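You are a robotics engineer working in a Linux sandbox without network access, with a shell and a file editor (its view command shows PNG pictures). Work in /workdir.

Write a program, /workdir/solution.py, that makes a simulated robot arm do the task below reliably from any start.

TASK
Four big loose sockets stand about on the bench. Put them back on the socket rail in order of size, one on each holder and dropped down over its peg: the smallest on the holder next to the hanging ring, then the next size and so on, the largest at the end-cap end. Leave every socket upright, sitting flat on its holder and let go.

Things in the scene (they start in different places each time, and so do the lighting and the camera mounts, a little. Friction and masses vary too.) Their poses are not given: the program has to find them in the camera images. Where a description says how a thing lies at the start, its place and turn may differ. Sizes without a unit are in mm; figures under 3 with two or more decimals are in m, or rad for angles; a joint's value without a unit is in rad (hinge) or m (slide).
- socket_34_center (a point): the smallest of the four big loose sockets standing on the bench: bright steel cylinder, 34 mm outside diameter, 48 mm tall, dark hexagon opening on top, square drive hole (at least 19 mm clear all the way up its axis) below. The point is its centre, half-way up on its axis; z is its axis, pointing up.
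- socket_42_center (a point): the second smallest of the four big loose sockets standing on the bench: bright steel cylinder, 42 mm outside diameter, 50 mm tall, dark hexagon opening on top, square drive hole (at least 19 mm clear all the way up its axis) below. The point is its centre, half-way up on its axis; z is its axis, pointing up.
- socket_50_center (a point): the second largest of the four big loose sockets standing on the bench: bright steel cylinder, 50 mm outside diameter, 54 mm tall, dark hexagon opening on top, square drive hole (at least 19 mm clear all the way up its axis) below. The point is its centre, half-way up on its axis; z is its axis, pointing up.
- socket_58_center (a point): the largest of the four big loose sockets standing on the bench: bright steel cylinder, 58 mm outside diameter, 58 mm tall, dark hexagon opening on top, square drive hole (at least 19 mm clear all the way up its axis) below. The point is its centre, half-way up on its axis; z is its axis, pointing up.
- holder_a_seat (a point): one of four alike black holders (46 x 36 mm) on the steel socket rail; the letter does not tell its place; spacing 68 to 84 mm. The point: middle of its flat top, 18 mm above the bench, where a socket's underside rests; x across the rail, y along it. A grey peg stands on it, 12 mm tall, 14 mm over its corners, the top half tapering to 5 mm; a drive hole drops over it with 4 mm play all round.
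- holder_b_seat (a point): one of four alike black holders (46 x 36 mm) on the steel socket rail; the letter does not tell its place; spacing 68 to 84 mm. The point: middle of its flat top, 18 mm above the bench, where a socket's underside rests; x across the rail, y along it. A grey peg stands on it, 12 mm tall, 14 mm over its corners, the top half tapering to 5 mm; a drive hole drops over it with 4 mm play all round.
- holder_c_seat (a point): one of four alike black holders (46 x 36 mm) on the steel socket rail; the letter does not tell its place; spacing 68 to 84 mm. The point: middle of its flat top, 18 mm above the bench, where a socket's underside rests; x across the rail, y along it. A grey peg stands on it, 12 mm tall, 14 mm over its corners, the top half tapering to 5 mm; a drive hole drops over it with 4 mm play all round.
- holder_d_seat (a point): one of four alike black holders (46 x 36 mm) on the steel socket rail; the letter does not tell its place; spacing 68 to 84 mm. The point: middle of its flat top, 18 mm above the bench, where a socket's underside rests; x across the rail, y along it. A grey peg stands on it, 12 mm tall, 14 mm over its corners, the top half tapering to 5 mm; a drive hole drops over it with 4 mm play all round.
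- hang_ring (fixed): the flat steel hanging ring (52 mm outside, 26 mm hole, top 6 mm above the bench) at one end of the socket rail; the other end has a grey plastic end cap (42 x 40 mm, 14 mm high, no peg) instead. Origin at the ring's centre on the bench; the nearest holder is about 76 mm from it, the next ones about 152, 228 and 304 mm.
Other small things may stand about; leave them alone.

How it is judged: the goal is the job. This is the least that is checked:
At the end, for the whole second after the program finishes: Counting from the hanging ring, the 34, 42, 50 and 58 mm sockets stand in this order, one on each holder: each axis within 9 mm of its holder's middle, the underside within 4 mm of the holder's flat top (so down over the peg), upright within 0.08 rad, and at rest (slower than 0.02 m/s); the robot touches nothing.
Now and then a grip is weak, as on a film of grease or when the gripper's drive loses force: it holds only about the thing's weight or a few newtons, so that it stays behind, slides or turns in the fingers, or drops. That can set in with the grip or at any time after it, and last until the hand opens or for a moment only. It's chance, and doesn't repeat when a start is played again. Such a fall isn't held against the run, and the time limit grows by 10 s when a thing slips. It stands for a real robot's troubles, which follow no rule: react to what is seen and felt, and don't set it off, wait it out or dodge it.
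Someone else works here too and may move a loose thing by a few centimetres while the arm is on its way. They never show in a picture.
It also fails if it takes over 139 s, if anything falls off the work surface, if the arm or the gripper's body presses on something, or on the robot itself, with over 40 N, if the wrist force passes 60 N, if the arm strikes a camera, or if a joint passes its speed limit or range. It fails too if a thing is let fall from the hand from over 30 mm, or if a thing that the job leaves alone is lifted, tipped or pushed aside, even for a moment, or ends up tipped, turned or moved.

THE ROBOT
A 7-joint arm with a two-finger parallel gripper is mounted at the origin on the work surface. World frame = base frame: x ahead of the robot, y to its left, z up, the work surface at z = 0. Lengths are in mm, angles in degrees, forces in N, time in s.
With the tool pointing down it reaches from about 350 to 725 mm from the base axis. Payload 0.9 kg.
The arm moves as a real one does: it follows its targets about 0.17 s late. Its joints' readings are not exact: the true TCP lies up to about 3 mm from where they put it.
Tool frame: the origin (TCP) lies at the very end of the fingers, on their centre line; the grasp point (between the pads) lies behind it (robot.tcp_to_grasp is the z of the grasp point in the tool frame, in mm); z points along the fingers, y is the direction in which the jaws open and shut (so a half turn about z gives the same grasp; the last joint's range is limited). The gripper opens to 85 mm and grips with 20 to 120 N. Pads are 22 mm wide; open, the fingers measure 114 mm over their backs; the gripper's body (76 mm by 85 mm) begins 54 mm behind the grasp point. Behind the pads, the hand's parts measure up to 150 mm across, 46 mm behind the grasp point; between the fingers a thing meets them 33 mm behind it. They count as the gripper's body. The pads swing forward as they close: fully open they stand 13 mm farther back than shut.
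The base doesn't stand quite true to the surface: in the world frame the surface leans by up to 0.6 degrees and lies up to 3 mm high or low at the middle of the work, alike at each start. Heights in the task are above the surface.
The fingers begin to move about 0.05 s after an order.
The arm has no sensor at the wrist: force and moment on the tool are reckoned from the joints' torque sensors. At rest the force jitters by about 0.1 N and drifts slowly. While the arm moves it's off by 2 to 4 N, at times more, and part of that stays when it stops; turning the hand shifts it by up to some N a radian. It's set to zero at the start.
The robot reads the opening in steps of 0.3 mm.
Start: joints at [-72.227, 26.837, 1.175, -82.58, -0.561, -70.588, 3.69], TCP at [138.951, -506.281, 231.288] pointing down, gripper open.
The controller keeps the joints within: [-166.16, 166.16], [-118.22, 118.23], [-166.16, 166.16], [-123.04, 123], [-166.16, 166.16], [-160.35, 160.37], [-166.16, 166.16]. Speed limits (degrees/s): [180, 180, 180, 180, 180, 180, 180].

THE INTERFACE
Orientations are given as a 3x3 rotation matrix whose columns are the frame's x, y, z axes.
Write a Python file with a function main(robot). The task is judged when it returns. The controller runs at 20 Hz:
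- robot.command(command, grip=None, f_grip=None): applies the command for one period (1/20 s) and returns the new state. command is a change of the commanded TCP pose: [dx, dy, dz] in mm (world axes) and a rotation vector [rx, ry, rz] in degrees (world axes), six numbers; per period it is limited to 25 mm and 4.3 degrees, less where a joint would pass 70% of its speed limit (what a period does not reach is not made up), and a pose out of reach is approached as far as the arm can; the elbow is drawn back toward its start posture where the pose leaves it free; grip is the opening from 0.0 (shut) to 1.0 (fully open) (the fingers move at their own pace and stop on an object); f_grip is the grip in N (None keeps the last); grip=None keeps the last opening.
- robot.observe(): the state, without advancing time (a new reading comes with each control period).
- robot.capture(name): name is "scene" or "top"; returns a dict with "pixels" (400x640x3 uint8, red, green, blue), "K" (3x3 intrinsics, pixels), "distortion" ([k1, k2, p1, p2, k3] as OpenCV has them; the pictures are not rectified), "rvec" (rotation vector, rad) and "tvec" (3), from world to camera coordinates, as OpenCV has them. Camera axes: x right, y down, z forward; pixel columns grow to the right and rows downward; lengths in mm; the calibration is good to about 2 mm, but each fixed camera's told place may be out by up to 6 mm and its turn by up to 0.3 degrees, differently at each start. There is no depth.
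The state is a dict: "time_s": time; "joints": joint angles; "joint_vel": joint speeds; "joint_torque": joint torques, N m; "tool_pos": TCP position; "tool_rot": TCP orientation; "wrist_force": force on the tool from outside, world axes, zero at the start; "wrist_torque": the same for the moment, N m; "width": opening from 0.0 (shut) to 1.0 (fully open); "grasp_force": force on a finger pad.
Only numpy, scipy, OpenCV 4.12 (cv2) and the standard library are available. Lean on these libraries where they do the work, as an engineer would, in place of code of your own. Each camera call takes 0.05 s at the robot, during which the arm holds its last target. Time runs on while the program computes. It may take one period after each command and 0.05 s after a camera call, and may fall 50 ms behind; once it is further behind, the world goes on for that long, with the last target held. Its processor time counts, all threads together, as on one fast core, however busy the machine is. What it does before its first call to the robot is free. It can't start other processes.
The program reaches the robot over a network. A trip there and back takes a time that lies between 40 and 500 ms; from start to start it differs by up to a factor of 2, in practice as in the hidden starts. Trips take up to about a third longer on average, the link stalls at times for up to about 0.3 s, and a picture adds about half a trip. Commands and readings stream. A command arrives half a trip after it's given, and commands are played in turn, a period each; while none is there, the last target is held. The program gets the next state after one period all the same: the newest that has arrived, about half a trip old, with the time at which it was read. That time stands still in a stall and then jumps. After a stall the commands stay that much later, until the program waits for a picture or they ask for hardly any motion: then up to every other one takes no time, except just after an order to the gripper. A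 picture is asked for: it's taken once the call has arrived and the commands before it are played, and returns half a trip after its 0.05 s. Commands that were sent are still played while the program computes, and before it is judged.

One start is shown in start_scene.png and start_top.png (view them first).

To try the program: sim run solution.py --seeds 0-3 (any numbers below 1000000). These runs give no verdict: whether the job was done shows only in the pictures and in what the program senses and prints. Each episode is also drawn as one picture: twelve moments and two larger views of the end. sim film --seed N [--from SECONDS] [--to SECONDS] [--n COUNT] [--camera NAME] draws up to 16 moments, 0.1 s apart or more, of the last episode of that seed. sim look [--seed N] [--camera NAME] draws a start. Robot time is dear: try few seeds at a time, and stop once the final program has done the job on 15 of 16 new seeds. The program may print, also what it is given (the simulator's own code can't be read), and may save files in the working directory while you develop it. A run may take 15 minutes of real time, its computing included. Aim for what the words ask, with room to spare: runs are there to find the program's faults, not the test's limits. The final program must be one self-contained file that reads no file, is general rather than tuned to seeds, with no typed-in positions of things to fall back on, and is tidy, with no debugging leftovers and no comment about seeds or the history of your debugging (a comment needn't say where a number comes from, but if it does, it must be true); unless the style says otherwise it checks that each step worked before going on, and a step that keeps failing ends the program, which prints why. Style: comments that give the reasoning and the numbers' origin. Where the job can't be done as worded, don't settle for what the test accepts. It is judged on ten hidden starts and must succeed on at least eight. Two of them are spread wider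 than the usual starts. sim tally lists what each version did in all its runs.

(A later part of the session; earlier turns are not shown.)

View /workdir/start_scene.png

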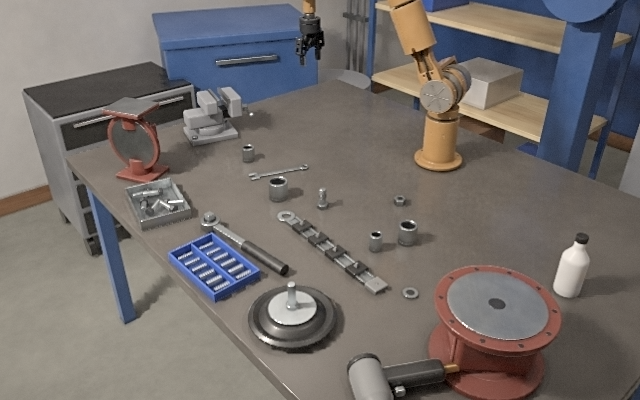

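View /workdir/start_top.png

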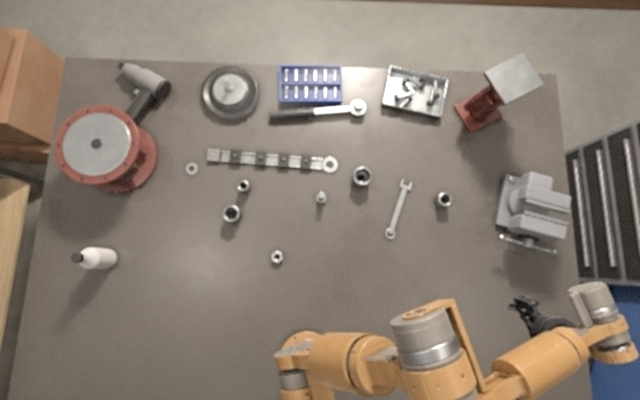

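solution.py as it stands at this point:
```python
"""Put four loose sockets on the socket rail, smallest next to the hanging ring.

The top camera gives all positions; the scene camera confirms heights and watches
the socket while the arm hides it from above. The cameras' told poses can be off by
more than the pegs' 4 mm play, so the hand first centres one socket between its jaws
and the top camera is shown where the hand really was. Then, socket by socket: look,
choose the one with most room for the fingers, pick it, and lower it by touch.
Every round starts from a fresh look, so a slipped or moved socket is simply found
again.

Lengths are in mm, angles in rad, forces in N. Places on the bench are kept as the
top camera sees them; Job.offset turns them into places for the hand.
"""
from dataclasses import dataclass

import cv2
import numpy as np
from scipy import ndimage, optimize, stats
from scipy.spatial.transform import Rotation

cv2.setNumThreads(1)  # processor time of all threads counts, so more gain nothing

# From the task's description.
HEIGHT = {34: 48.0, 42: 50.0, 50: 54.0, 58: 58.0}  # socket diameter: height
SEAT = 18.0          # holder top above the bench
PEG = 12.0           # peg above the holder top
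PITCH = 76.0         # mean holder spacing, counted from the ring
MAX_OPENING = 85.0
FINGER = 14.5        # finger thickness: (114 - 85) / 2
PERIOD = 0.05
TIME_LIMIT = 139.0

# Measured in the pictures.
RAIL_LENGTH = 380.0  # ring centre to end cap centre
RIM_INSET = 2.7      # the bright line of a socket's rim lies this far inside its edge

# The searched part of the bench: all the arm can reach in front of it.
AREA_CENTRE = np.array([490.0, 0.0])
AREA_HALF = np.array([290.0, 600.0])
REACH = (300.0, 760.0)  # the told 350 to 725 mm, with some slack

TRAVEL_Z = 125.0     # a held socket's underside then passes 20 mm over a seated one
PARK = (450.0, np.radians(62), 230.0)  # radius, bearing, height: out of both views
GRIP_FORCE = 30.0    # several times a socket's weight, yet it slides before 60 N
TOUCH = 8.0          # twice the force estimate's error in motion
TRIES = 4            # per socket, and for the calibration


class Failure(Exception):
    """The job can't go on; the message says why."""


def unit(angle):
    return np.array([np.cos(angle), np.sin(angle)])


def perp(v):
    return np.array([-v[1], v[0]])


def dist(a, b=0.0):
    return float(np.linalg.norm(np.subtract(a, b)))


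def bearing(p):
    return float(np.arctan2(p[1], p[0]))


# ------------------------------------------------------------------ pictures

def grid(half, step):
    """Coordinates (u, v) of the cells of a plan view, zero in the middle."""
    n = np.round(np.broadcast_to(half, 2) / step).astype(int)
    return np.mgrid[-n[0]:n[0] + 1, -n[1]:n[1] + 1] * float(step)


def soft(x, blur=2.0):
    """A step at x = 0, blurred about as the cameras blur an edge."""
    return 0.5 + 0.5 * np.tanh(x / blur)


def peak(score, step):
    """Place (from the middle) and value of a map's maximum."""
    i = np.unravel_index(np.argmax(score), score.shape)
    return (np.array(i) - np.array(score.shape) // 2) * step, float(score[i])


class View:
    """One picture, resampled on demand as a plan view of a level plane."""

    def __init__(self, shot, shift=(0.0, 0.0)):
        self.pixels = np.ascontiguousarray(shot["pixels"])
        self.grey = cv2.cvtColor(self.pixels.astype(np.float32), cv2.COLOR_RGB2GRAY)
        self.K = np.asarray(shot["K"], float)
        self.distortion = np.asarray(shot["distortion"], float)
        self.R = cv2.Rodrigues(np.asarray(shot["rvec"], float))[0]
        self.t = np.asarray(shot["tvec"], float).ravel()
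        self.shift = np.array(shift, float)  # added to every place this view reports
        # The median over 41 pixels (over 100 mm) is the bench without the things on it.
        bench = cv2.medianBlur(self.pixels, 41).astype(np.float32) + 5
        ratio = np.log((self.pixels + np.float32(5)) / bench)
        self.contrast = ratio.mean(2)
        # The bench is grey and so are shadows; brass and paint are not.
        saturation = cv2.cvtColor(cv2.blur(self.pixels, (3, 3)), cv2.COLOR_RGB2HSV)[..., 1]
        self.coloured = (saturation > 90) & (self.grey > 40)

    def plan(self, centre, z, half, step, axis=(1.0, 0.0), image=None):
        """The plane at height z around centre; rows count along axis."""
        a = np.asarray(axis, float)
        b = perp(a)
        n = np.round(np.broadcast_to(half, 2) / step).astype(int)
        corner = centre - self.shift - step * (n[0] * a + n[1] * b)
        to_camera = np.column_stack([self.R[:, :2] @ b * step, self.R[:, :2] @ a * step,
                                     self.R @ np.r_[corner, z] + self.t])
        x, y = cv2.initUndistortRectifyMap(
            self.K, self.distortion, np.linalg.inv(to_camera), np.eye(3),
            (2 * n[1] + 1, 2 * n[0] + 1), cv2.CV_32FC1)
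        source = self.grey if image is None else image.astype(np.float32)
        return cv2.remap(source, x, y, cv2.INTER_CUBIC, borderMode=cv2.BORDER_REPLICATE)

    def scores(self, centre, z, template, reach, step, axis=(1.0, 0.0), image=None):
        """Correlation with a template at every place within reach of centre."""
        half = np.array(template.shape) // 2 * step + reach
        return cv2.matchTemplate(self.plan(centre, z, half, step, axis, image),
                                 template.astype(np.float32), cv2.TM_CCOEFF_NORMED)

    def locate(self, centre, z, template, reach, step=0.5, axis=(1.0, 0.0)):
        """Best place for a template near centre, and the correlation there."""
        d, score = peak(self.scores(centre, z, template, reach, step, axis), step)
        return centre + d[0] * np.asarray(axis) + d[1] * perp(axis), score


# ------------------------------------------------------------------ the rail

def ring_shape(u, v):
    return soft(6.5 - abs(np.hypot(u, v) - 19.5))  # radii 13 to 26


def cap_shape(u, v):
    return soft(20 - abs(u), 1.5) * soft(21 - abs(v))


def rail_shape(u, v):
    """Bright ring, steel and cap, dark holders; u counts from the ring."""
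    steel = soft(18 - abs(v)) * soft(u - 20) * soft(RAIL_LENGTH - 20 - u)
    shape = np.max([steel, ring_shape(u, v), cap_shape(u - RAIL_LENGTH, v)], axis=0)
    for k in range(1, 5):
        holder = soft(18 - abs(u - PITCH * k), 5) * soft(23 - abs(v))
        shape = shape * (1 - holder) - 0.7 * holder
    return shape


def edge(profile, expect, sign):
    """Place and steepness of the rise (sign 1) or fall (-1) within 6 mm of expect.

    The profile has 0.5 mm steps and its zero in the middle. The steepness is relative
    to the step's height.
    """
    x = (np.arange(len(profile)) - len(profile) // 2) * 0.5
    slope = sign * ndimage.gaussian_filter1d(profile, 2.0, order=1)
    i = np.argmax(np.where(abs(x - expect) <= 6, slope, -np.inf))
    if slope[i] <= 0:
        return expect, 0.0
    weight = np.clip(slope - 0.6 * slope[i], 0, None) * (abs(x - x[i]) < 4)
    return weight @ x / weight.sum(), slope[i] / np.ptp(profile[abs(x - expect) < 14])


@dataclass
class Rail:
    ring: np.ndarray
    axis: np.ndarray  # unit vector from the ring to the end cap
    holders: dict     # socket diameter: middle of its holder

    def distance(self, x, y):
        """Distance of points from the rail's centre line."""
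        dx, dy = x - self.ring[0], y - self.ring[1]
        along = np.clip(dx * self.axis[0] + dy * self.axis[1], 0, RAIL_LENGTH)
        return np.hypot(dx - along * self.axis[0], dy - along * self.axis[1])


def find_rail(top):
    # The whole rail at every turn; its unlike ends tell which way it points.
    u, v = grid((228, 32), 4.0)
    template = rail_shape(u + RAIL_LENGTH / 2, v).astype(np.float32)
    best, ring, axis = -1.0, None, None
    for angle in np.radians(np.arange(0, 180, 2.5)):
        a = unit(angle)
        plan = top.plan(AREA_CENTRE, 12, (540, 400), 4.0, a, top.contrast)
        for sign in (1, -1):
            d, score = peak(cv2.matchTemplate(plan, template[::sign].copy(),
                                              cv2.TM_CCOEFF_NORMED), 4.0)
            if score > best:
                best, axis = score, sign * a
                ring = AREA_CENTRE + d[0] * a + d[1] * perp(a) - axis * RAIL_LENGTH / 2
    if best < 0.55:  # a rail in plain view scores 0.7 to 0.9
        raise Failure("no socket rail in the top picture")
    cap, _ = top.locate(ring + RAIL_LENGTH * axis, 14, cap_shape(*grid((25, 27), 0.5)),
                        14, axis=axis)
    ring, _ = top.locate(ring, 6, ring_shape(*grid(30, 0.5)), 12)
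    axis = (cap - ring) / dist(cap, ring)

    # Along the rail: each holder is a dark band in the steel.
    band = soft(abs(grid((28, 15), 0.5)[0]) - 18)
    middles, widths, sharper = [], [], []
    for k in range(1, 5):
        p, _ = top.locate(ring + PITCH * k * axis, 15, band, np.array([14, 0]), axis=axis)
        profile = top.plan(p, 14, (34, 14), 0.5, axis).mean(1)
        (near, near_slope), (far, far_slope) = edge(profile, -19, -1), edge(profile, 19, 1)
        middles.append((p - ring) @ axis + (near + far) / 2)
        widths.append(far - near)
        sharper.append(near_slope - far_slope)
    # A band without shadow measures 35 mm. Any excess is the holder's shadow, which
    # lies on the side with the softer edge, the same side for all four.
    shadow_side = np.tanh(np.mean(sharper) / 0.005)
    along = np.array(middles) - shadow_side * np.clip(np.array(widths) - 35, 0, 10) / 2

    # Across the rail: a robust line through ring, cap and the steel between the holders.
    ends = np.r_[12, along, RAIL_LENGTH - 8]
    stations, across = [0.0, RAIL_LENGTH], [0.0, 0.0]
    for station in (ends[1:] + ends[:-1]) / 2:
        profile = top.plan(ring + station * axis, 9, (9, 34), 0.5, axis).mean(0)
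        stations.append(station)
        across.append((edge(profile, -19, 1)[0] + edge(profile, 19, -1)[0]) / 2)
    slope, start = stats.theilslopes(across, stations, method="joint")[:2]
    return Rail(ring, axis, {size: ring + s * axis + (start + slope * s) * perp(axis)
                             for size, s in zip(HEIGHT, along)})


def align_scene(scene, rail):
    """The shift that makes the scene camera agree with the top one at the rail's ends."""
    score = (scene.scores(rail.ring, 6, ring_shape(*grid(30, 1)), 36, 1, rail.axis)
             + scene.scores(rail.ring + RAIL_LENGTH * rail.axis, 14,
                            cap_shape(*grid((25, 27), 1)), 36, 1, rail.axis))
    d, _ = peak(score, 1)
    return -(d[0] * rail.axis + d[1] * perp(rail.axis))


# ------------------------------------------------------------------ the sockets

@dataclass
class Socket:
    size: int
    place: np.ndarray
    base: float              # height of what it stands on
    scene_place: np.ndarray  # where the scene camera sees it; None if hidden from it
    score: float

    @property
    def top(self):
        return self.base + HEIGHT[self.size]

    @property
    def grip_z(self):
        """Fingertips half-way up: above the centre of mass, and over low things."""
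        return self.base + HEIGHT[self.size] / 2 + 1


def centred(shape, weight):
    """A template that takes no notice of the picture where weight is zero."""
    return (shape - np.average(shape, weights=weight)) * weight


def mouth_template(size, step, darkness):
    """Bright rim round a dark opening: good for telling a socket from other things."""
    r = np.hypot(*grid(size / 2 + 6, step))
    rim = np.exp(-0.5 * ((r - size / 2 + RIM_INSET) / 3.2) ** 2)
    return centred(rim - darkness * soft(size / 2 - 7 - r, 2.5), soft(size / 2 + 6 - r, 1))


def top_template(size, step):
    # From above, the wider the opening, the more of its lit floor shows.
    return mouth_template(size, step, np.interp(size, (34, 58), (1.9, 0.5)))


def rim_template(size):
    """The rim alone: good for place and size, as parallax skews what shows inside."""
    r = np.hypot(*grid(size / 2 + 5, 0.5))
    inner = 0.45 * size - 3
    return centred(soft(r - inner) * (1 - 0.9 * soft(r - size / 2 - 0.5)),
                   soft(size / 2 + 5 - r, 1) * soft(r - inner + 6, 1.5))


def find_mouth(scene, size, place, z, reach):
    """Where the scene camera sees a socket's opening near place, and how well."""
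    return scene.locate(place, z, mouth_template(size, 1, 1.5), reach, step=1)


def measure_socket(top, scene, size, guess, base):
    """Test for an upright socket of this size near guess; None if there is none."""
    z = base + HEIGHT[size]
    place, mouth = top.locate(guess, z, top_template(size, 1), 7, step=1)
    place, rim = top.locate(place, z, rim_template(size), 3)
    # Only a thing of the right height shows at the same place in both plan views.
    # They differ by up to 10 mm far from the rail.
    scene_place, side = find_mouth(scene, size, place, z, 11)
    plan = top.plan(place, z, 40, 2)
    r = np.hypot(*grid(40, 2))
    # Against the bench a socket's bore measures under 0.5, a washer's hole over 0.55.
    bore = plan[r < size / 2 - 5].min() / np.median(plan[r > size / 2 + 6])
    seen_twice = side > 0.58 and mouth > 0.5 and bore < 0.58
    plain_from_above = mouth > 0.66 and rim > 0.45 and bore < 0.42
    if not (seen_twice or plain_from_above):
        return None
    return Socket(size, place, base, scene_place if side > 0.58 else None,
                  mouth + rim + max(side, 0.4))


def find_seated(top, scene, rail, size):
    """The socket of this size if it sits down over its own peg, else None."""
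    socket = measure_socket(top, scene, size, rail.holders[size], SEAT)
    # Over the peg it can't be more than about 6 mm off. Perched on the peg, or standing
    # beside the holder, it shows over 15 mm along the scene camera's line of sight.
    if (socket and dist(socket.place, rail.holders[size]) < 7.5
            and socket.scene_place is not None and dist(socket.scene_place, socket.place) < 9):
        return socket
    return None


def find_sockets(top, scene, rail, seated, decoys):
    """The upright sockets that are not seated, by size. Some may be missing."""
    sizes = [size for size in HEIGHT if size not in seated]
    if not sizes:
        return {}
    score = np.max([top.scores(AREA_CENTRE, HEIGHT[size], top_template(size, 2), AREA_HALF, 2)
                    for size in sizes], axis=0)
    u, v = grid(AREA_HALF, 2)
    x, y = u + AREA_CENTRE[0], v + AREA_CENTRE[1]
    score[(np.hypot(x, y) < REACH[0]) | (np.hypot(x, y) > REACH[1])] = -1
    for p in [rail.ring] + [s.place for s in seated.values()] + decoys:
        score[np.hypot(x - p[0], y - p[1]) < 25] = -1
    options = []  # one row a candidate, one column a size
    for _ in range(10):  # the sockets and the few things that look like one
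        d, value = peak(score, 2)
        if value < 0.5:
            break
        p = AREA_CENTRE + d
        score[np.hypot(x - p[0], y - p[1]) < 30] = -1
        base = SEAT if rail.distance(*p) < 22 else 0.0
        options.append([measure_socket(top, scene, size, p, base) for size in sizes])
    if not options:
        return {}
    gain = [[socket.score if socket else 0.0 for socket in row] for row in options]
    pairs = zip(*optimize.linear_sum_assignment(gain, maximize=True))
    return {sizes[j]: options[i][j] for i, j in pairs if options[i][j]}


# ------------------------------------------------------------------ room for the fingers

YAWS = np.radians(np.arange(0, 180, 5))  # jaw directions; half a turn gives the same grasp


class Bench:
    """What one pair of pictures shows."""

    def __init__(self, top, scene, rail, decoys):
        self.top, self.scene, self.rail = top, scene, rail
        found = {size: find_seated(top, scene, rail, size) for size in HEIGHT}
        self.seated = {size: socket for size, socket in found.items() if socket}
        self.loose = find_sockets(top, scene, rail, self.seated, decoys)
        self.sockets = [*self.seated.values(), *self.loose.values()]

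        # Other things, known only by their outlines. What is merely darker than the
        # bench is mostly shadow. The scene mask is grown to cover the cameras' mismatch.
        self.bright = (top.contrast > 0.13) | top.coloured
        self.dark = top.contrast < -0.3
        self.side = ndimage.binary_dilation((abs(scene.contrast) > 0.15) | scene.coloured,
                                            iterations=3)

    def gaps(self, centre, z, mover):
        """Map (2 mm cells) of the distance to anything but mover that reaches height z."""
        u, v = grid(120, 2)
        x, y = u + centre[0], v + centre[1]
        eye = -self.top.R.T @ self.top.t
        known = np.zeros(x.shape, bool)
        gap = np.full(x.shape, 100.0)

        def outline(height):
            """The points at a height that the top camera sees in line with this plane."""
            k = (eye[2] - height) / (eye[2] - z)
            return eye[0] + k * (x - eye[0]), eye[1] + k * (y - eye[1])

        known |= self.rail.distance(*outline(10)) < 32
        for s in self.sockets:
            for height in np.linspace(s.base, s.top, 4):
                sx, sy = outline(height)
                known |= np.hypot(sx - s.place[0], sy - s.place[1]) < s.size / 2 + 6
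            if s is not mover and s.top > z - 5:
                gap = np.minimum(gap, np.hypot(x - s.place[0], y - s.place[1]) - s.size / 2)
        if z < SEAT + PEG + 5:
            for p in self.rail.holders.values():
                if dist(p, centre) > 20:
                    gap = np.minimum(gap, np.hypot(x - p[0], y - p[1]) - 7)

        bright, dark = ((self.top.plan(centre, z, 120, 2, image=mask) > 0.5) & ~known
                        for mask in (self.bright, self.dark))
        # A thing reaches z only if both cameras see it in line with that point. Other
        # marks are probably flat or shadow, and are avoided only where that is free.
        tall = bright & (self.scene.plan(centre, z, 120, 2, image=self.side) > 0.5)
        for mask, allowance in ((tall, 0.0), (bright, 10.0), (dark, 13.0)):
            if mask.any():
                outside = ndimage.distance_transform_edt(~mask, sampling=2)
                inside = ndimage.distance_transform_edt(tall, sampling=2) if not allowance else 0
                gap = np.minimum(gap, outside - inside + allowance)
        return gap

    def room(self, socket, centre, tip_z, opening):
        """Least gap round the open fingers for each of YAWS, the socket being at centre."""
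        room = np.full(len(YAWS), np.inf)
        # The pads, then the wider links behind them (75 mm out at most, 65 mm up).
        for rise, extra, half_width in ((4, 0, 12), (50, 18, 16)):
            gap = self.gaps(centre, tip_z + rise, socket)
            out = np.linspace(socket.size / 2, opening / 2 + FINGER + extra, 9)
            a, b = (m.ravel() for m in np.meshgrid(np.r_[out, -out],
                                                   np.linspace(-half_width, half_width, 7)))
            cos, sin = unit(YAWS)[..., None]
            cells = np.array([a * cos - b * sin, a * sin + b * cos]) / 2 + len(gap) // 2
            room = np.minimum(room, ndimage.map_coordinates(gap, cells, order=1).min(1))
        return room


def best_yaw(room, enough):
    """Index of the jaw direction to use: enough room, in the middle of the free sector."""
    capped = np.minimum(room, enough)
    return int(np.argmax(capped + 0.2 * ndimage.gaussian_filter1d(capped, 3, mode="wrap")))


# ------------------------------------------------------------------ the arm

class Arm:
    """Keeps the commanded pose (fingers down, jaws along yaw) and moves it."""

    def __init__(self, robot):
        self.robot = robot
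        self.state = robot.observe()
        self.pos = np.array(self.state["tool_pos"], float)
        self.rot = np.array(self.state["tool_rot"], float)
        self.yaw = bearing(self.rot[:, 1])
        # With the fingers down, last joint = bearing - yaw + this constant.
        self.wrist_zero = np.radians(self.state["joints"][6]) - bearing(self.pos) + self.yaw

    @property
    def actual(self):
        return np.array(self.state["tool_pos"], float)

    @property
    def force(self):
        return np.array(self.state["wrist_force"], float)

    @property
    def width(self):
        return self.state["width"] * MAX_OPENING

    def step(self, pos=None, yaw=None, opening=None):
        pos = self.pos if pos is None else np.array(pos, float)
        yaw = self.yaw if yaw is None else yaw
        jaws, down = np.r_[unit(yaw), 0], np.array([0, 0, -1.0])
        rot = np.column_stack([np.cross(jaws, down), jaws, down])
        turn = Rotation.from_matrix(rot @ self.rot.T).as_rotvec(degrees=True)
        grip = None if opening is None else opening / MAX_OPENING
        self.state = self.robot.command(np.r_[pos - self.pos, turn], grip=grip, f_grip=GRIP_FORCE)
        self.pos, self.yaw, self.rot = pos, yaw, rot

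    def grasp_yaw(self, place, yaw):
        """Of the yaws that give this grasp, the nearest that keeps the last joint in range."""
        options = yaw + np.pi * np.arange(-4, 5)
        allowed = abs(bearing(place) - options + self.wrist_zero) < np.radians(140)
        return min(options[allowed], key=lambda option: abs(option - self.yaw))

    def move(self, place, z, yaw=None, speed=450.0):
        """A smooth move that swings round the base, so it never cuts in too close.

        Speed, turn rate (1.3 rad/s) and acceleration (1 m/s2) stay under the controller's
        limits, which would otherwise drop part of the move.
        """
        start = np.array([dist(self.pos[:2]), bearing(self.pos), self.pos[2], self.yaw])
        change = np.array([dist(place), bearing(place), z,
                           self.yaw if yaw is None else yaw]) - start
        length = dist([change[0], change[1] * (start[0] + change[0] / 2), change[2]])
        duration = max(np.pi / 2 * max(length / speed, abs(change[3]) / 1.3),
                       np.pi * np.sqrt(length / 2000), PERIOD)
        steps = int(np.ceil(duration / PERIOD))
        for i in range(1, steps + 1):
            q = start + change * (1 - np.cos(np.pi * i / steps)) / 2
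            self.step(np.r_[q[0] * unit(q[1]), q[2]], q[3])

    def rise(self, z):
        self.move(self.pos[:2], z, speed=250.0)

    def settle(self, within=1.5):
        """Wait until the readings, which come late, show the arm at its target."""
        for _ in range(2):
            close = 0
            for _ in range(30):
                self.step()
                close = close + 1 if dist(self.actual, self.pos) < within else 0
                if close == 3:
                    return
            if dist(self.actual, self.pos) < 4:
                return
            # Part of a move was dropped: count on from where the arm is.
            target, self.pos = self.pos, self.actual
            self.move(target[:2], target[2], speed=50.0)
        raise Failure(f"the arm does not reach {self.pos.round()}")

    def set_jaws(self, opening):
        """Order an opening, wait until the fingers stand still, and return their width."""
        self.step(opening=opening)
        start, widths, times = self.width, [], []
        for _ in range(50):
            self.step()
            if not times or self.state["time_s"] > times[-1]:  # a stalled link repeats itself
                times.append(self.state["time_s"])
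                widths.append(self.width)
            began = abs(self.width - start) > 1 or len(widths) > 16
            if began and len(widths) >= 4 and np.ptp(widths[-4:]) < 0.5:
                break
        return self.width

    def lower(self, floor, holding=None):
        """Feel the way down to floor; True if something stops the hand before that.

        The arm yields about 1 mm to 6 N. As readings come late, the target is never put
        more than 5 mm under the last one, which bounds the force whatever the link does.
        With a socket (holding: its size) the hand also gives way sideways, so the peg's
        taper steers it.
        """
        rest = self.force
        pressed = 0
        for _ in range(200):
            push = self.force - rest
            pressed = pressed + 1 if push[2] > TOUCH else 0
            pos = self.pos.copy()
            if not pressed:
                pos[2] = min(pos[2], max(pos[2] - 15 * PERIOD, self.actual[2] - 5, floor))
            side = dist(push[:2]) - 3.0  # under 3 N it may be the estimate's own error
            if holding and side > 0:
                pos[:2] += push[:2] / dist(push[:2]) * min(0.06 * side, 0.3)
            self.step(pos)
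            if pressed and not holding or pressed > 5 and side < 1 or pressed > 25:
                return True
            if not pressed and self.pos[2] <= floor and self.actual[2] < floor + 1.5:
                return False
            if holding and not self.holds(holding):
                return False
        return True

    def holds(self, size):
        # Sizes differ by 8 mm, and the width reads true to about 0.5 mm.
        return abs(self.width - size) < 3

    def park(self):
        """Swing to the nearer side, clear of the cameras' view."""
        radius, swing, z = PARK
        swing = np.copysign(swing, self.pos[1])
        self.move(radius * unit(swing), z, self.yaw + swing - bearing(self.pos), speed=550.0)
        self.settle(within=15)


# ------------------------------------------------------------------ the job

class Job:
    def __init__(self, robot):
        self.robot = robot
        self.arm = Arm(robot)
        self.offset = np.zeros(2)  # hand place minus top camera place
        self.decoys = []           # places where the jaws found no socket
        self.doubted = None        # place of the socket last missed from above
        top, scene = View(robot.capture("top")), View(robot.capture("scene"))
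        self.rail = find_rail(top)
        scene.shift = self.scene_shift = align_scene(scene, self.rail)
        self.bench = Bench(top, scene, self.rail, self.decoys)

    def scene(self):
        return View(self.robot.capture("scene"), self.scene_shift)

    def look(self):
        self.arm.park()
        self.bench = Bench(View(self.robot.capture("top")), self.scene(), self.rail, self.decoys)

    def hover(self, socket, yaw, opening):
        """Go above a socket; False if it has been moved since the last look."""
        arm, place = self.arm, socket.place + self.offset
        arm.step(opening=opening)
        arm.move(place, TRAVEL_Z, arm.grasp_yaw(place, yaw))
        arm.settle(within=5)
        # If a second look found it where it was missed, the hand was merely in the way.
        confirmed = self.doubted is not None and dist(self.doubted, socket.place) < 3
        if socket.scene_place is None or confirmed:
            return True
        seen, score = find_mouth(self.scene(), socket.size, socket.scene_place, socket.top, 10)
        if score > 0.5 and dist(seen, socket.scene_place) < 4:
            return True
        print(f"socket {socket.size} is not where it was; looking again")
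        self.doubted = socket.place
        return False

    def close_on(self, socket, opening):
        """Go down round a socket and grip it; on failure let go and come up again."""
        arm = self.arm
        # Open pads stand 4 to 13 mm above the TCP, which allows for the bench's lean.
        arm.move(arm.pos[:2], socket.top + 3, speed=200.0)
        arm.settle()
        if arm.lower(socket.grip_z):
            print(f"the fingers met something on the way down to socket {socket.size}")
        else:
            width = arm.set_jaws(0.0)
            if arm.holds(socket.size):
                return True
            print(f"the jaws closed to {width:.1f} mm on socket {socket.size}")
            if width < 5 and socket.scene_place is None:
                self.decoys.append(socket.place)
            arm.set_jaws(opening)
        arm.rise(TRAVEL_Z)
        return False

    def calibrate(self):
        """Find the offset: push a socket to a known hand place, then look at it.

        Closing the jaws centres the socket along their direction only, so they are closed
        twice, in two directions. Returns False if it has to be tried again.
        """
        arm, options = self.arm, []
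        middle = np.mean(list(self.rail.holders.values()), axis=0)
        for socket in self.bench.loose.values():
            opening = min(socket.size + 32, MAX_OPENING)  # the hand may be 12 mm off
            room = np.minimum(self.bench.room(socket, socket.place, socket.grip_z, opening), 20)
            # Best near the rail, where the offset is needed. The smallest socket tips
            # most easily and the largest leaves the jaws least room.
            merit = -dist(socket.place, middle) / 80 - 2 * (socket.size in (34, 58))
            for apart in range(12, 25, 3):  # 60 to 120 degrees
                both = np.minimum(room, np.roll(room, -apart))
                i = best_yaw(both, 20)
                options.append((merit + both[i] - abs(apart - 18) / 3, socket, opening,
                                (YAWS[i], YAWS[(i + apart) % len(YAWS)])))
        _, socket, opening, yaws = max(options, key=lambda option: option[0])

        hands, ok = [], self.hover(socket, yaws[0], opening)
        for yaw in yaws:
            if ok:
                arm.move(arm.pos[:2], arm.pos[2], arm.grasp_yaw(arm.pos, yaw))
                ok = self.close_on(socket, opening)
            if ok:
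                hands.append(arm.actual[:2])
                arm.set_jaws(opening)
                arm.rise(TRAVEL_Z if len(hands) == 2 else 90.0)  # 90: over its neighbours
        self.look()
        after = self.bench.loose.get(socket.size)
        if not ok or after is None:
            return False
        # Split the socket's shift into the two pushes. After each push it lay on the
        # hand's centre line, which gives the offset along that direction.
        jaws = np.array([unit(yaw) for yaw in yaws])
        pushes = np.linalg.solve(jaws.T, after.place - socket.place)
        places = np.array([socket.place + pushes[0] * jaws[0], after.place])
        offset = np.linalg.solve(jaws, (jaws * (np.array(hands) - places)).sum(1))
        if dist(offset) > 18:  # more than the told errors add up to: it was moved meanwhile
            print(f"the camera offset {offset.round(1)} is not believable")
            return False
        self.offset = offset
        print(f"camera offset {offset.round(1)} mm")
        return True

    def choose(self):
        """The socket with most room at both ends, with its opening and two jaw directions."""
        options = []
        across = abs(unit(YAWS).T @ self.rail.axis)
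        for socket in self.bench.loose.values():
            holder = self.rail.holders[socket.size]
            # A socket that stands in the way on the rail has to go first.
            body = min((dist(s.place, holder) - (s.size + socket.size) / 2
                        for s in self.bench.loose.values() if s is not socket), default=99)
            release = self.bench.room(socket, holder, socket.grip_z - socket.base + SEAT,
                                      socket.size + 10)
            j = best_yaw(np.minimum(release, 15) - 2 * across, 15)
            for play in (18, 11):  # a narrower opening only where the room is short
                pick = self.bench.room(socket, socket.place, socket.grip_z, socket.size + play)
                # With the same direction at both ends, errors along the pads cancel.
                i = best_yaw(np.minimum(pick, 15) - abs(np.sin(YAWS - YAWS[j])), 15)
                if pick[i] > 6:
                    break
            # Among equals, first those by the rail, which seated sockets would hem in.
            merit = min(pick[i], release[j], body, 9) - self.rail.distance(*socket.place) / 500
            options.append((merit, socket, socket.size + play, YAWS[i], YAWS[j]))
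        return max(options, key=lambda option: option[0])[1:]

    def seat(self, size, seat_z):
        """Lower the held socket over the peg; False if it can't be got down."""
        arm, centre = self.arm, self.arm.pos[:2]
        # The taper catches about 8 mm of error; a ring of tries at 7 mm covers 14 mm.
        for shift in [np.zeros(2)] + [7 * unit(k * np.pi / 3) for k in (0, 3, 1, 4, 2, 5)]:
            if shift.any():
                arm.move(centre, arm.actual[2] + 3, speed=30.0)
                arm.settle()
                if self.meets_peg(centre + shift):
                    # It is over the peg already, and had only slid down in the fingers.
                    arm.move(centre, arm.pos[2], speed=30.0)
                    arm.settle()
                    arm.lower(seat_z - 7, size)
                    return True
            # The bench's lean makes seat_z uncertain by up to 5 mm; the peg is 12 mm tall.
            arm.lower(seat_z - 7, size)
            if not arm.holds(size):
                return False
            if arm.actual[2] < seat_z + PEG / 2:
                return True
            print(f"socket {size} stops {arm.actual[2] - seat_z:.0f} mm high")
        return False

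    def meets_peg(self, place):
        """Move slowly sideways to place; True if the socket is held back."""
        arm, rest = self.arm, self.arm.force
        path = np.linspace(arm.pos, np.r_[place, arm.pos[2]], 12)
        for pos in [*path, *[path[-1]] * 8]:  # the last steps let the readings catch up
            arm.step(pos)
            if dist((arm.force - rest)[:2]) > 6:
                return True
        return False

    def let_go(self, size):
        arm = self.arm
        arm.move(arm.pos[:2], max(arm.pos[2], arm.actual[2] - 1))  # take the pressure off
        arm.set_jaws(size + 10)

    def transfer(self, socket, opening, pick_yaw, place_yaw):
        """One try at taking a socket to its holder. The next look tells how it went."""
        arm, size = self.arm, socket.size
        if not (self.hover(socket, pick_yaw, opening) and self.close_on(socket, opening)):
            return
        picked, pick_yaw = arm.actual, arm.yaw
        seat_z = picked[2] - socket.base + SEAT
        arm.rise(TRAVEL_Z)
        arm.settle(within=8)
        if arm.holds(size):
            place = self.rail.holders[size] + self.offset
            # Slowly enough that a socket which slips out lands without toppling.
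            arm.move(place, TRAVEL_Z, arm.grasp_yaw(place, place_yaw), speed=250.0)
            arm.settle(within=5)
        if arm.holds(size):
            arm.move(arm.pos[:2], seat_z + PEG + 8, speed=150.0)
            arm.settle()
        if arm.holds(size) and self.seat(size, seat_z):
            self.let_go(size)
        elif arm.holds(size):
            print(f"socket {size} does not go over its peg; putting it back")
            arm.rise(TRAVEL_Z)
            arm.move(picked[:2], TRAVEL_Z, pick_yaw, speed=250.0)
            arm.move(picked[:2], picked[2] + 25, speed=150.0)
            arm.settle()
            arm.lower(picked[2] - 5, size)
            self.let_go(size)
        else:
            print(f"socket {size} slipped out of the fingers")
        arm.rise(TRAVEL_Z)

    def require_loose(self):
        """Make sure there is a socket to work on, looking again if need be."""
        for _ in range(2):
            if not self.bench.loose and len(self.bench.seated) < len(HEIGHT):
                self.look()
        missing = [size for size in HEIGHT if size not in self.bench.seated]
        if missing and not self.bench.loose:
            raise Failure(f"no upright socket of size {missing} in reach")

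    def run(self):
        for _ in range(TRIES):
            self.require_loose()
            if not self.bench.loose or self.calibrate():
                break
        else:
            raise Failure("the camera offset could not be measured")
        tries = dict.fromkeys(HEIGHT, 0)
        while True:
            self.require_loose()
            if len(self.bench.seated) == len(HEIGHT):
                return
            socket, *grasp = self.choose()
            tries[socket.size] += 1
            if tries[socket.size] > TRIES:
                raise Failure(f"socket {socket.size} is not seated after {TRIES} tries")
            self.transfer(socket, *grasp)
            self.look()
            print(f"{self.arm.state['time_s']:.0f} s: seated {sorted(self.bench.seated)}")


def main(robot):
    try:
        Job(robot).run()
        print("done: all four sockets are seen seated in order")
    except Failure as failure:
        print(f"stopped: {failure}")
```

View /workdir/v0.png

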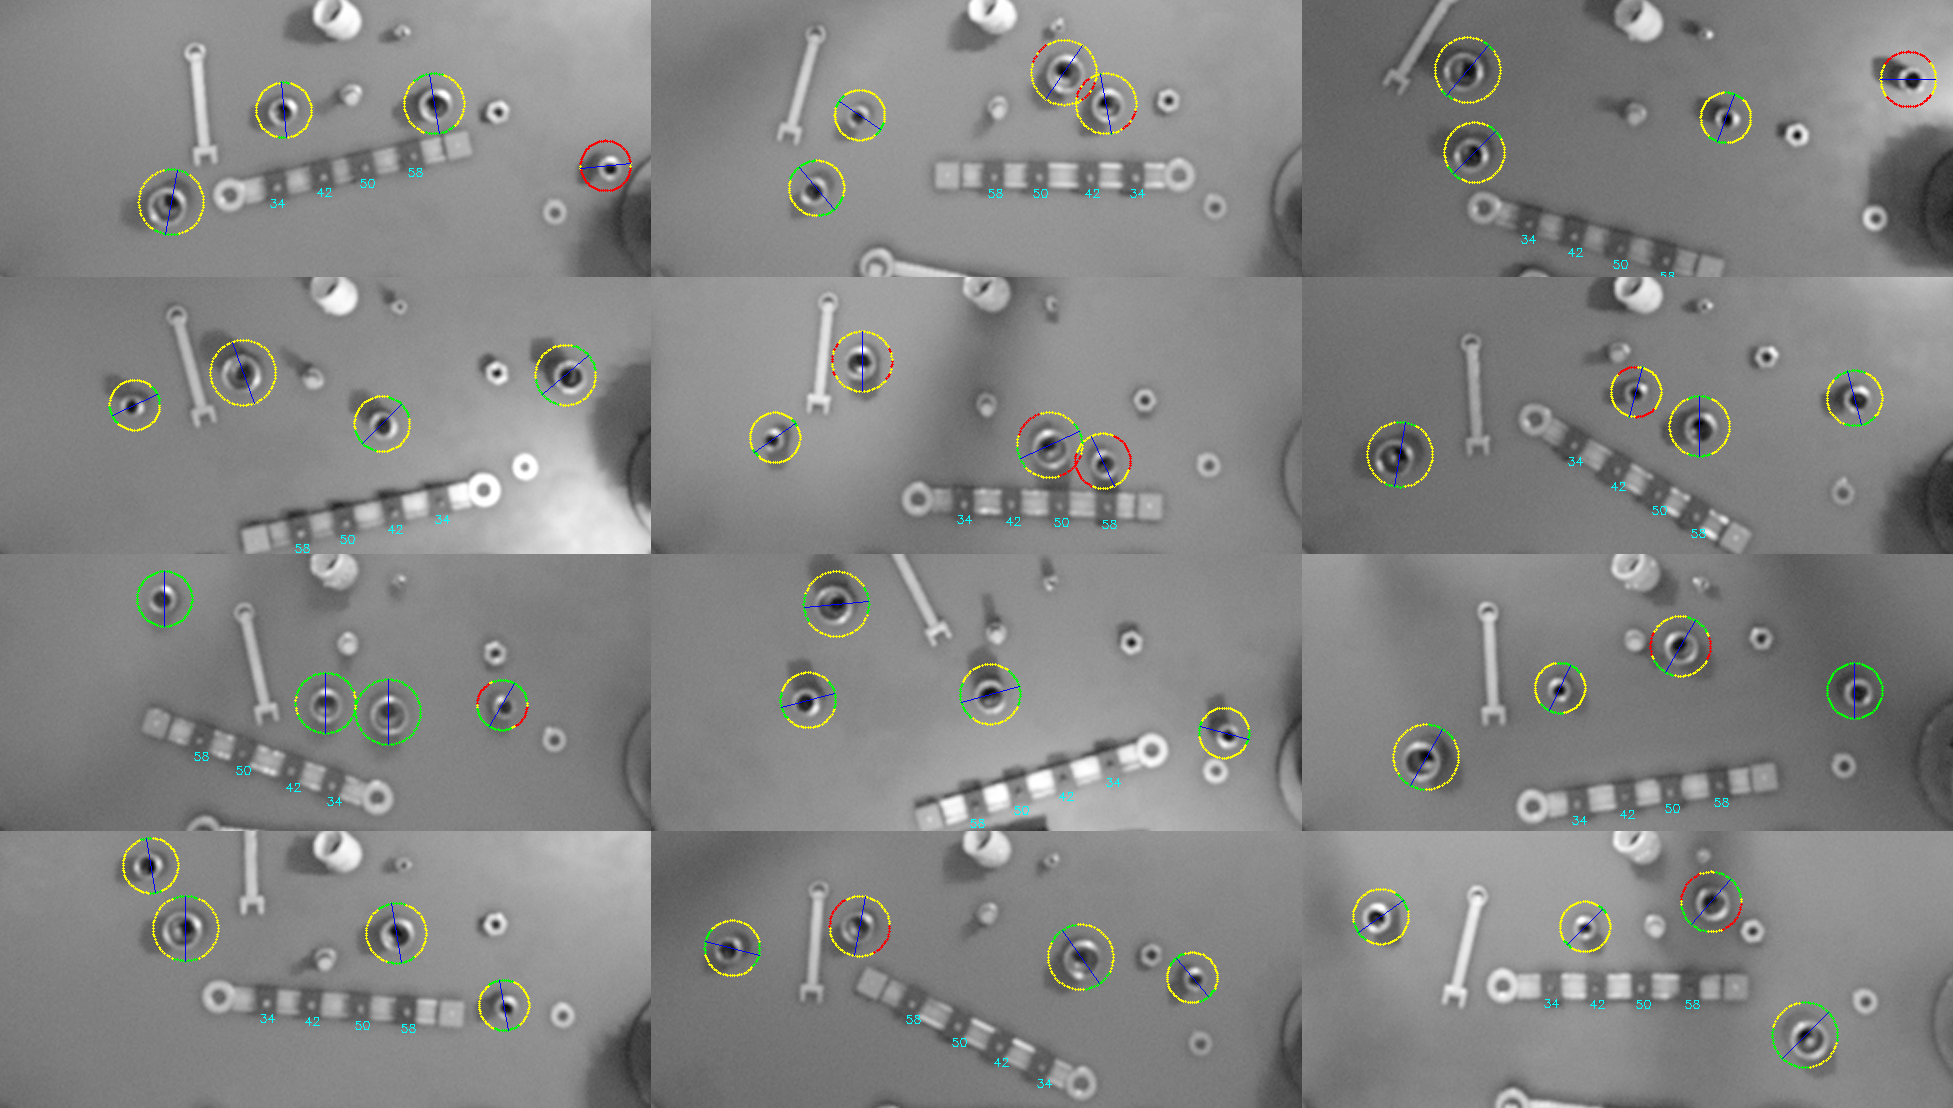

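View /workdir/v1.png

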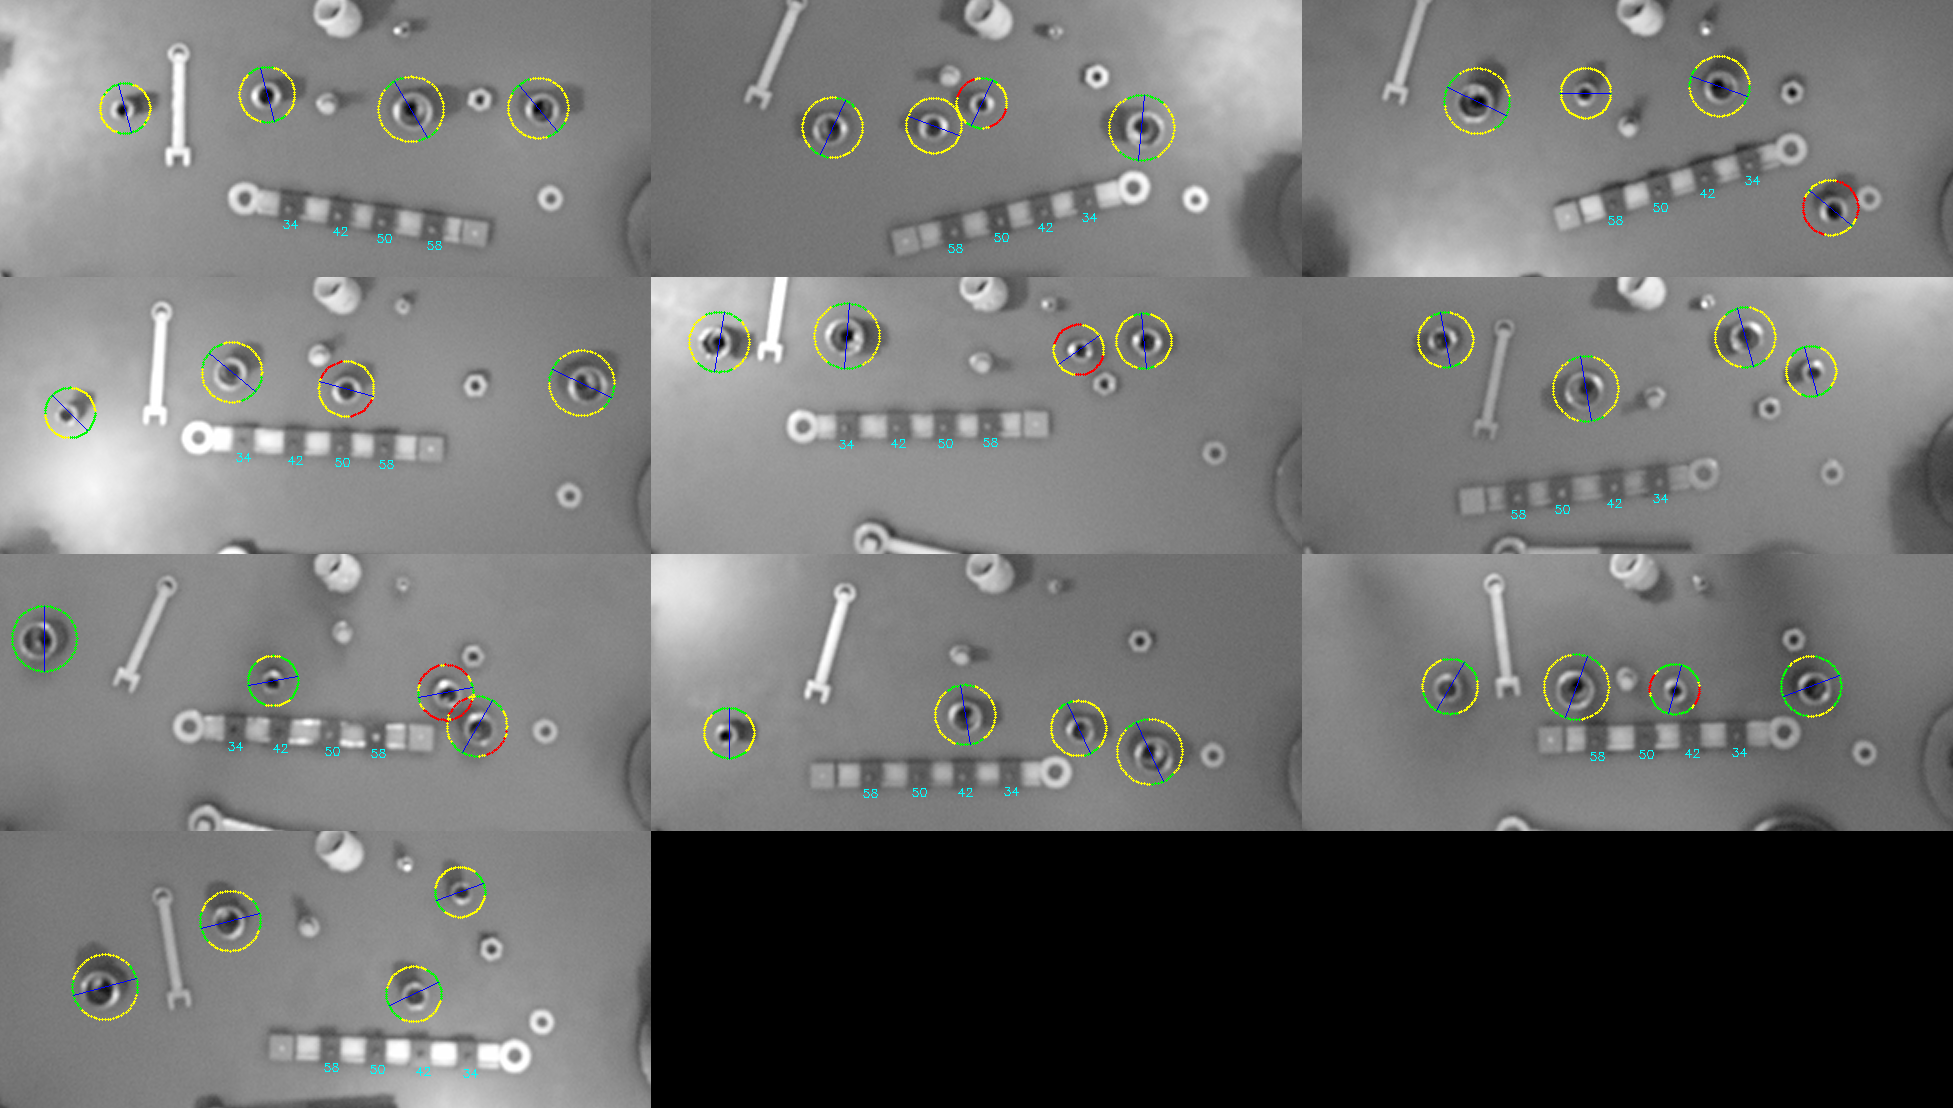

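```bash
cd /workdir; sed -i 's/(dark, 13.0)/(dark, 16.0)/; s/np.minimum(release, 15) - 2 \* across, 15/np.minimum(release, 18) - 3 * across, 18/; s/np.minimum(pick, 15) - abs(np.sin(YAWS - YAWS\[j\])), 15/np.minimum(pick, 18) - 2 * abs(np.sin(YAWS - YAWS[j])), 18/' solution.py
mkdir -p logs; cat > wrap.txt <<'E'


# ---- development wrapper
import pickle
_main = main
def main(robot):
    L = dict(states=[], shots=[])
    class Proxy:
        def observe(s): return robot.observe()
        def command(s, c, **k):
            st = robot.command(c, **k); L['states'].append((np.array(c), k, st)); return st
        def capture(s, n):
            r = robot.capture(n); L['shots'].append((n, robot.observe()['time_s'], r)); return r
    np.set_printoptions(precision=1, suppress=True)
    _seat, _look, _let = Job.seat, Job.look, Job.let_go
    def seat(self, size, z):
        c = self.arm.pos[:2].copy(); n = len(L['states']); f0 = self.arm.force
        r = _seat(self, size, z)
        F = np.array([s[2]['wrist_force'] for s in L['states'][n:]]) - f0
        print('  seat', size, r, 'dz %.1f' % (self.arm.actual[2] - z), 'shift', self.arm.pos[:2] - c, 'maxside %.1f maxz %.1f' % (np.hypot(F[:, 0], F[:, 1]).max(), F[:, 2].max()), 'q7 %.0f' % self.arm.state['joints'][6])
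        return r
    seen = set()
    def look(self):
        _look(self)
        for k, s in self.bench.seated.items():
            if k not in seen: print('  seated', k, 'off', s.place - self.rail.holders[k], 'scene', s.scene_place - s.place, '%.2f' % s.score)
            seen.add(k)
    Job.seat, Job.look = seat, look
    try: _main(Proxy())
    finally:
        k = int(abs(L['shots'][0][2]['tvec'][0]) * 1000); print('log', k)
        pickle.dump(L, open('/workdir/logs/%d.pkl' % k, 'wb'))
E
cat solution.py wrap.txt > dev.py; sim run dev.py --seeds 0-1
```

```text
seed 0: ran (98.83 s, 1.82 s of it while the program computed)
  peaks (forces smoothed over 0.04 s; joint_speed as a share of its limit): {'wrist_N': 40.25, 'joint_speed': 0.38}
  printed:
    camera offset [-4.7 -1.1] mm
      seat 50 True dz 1.1 shift [-3.7  0.8] maxside 7.2 maxz 43.0 q7 90
      seated 50 off [-0.5 -1. ] scene [0. 0.] 1.97
    35 s: seated [50]
      seat 58 True dz -2.9 shift [-2.2  0. ] maxside 5.3 maxz 33.3 q7 98
      seated 58 off [1. 0.] scene [0. 0.] 1.94
    54 s: seated [50, 58]
      seat 42 True dz 0.1 shift [-3.5  1.4] maxside 7.6 maxz 42.4 q7 83
      seated 42 off [-0.5 -1. ] scene [-1.  0.] 2.04
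    71 s: seated [42, 50, 58]
      seat 34 True dz -4.1 shift [-4.5  1.9] maxside 6.8 maxz 38.2 q7 -103
      seated 34 off [ 3.  -1.5] scene [ 0. -2.] 1.90
    97 s: seated [34, 42, 50, 58]
    done: all four sockets are seen seated in order
    log 1079
seed 1: ran (111.73 s, 2.23 s of it while the program computed)
  peaks (forces smoothed over 0.04 s; joint_speed as a share of its limit): {'wrist_N': 35.32, 'joint_speed': 0.35}
  printed:
    camera offset [ 5.7 -9.4] mm
      seat 50 True dz 1.2 shift [-3.1  0.5] maxside 5.9 maxz 36.8 q7 103
      seated 50 off [0.  0.5] scene [0. 0.] 2.07
    33 s: seated [50]
      seat 58 True dz 1.7 shift [-3.3  0.6] maxside 8.9 maxz 40.4 q7 94
      seated 58 off [0. 0.] scene [-1.  1.] 1.97
    49 s: seated [50, 58]
    socket 34 slipped out of the fingers
    60 s: seated [50, 58]
      seat 34 True dz -2.3 shift [-3.1 -0.7] maxside 6.6 maxz 33.3 q7 88
      seated 34 off [ 0. -2.] scene [ 0. -1.] 2.08
    80 s: seated [34, 50, 58]
    socket 42 slipped out of the fingers
    91 s: seated [34, 50, 58]
      seat 42 True dz -2.9 shift [-4.2 -0.6] maxside 8.2 maxz 35.7 q7 111
      seated 42 off [ 1. -2.] scene [-1. -1.] 2.20
    110 s: seated [34, 42, 50, 58]
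    done: all four sockets are seen seated in order
    log 23625
seed 0 drawn, picture: /workdir/pics/film_25_0.png
seed 1 drawn, picture: /workdir/pics/film_25_1.png
2 run
```

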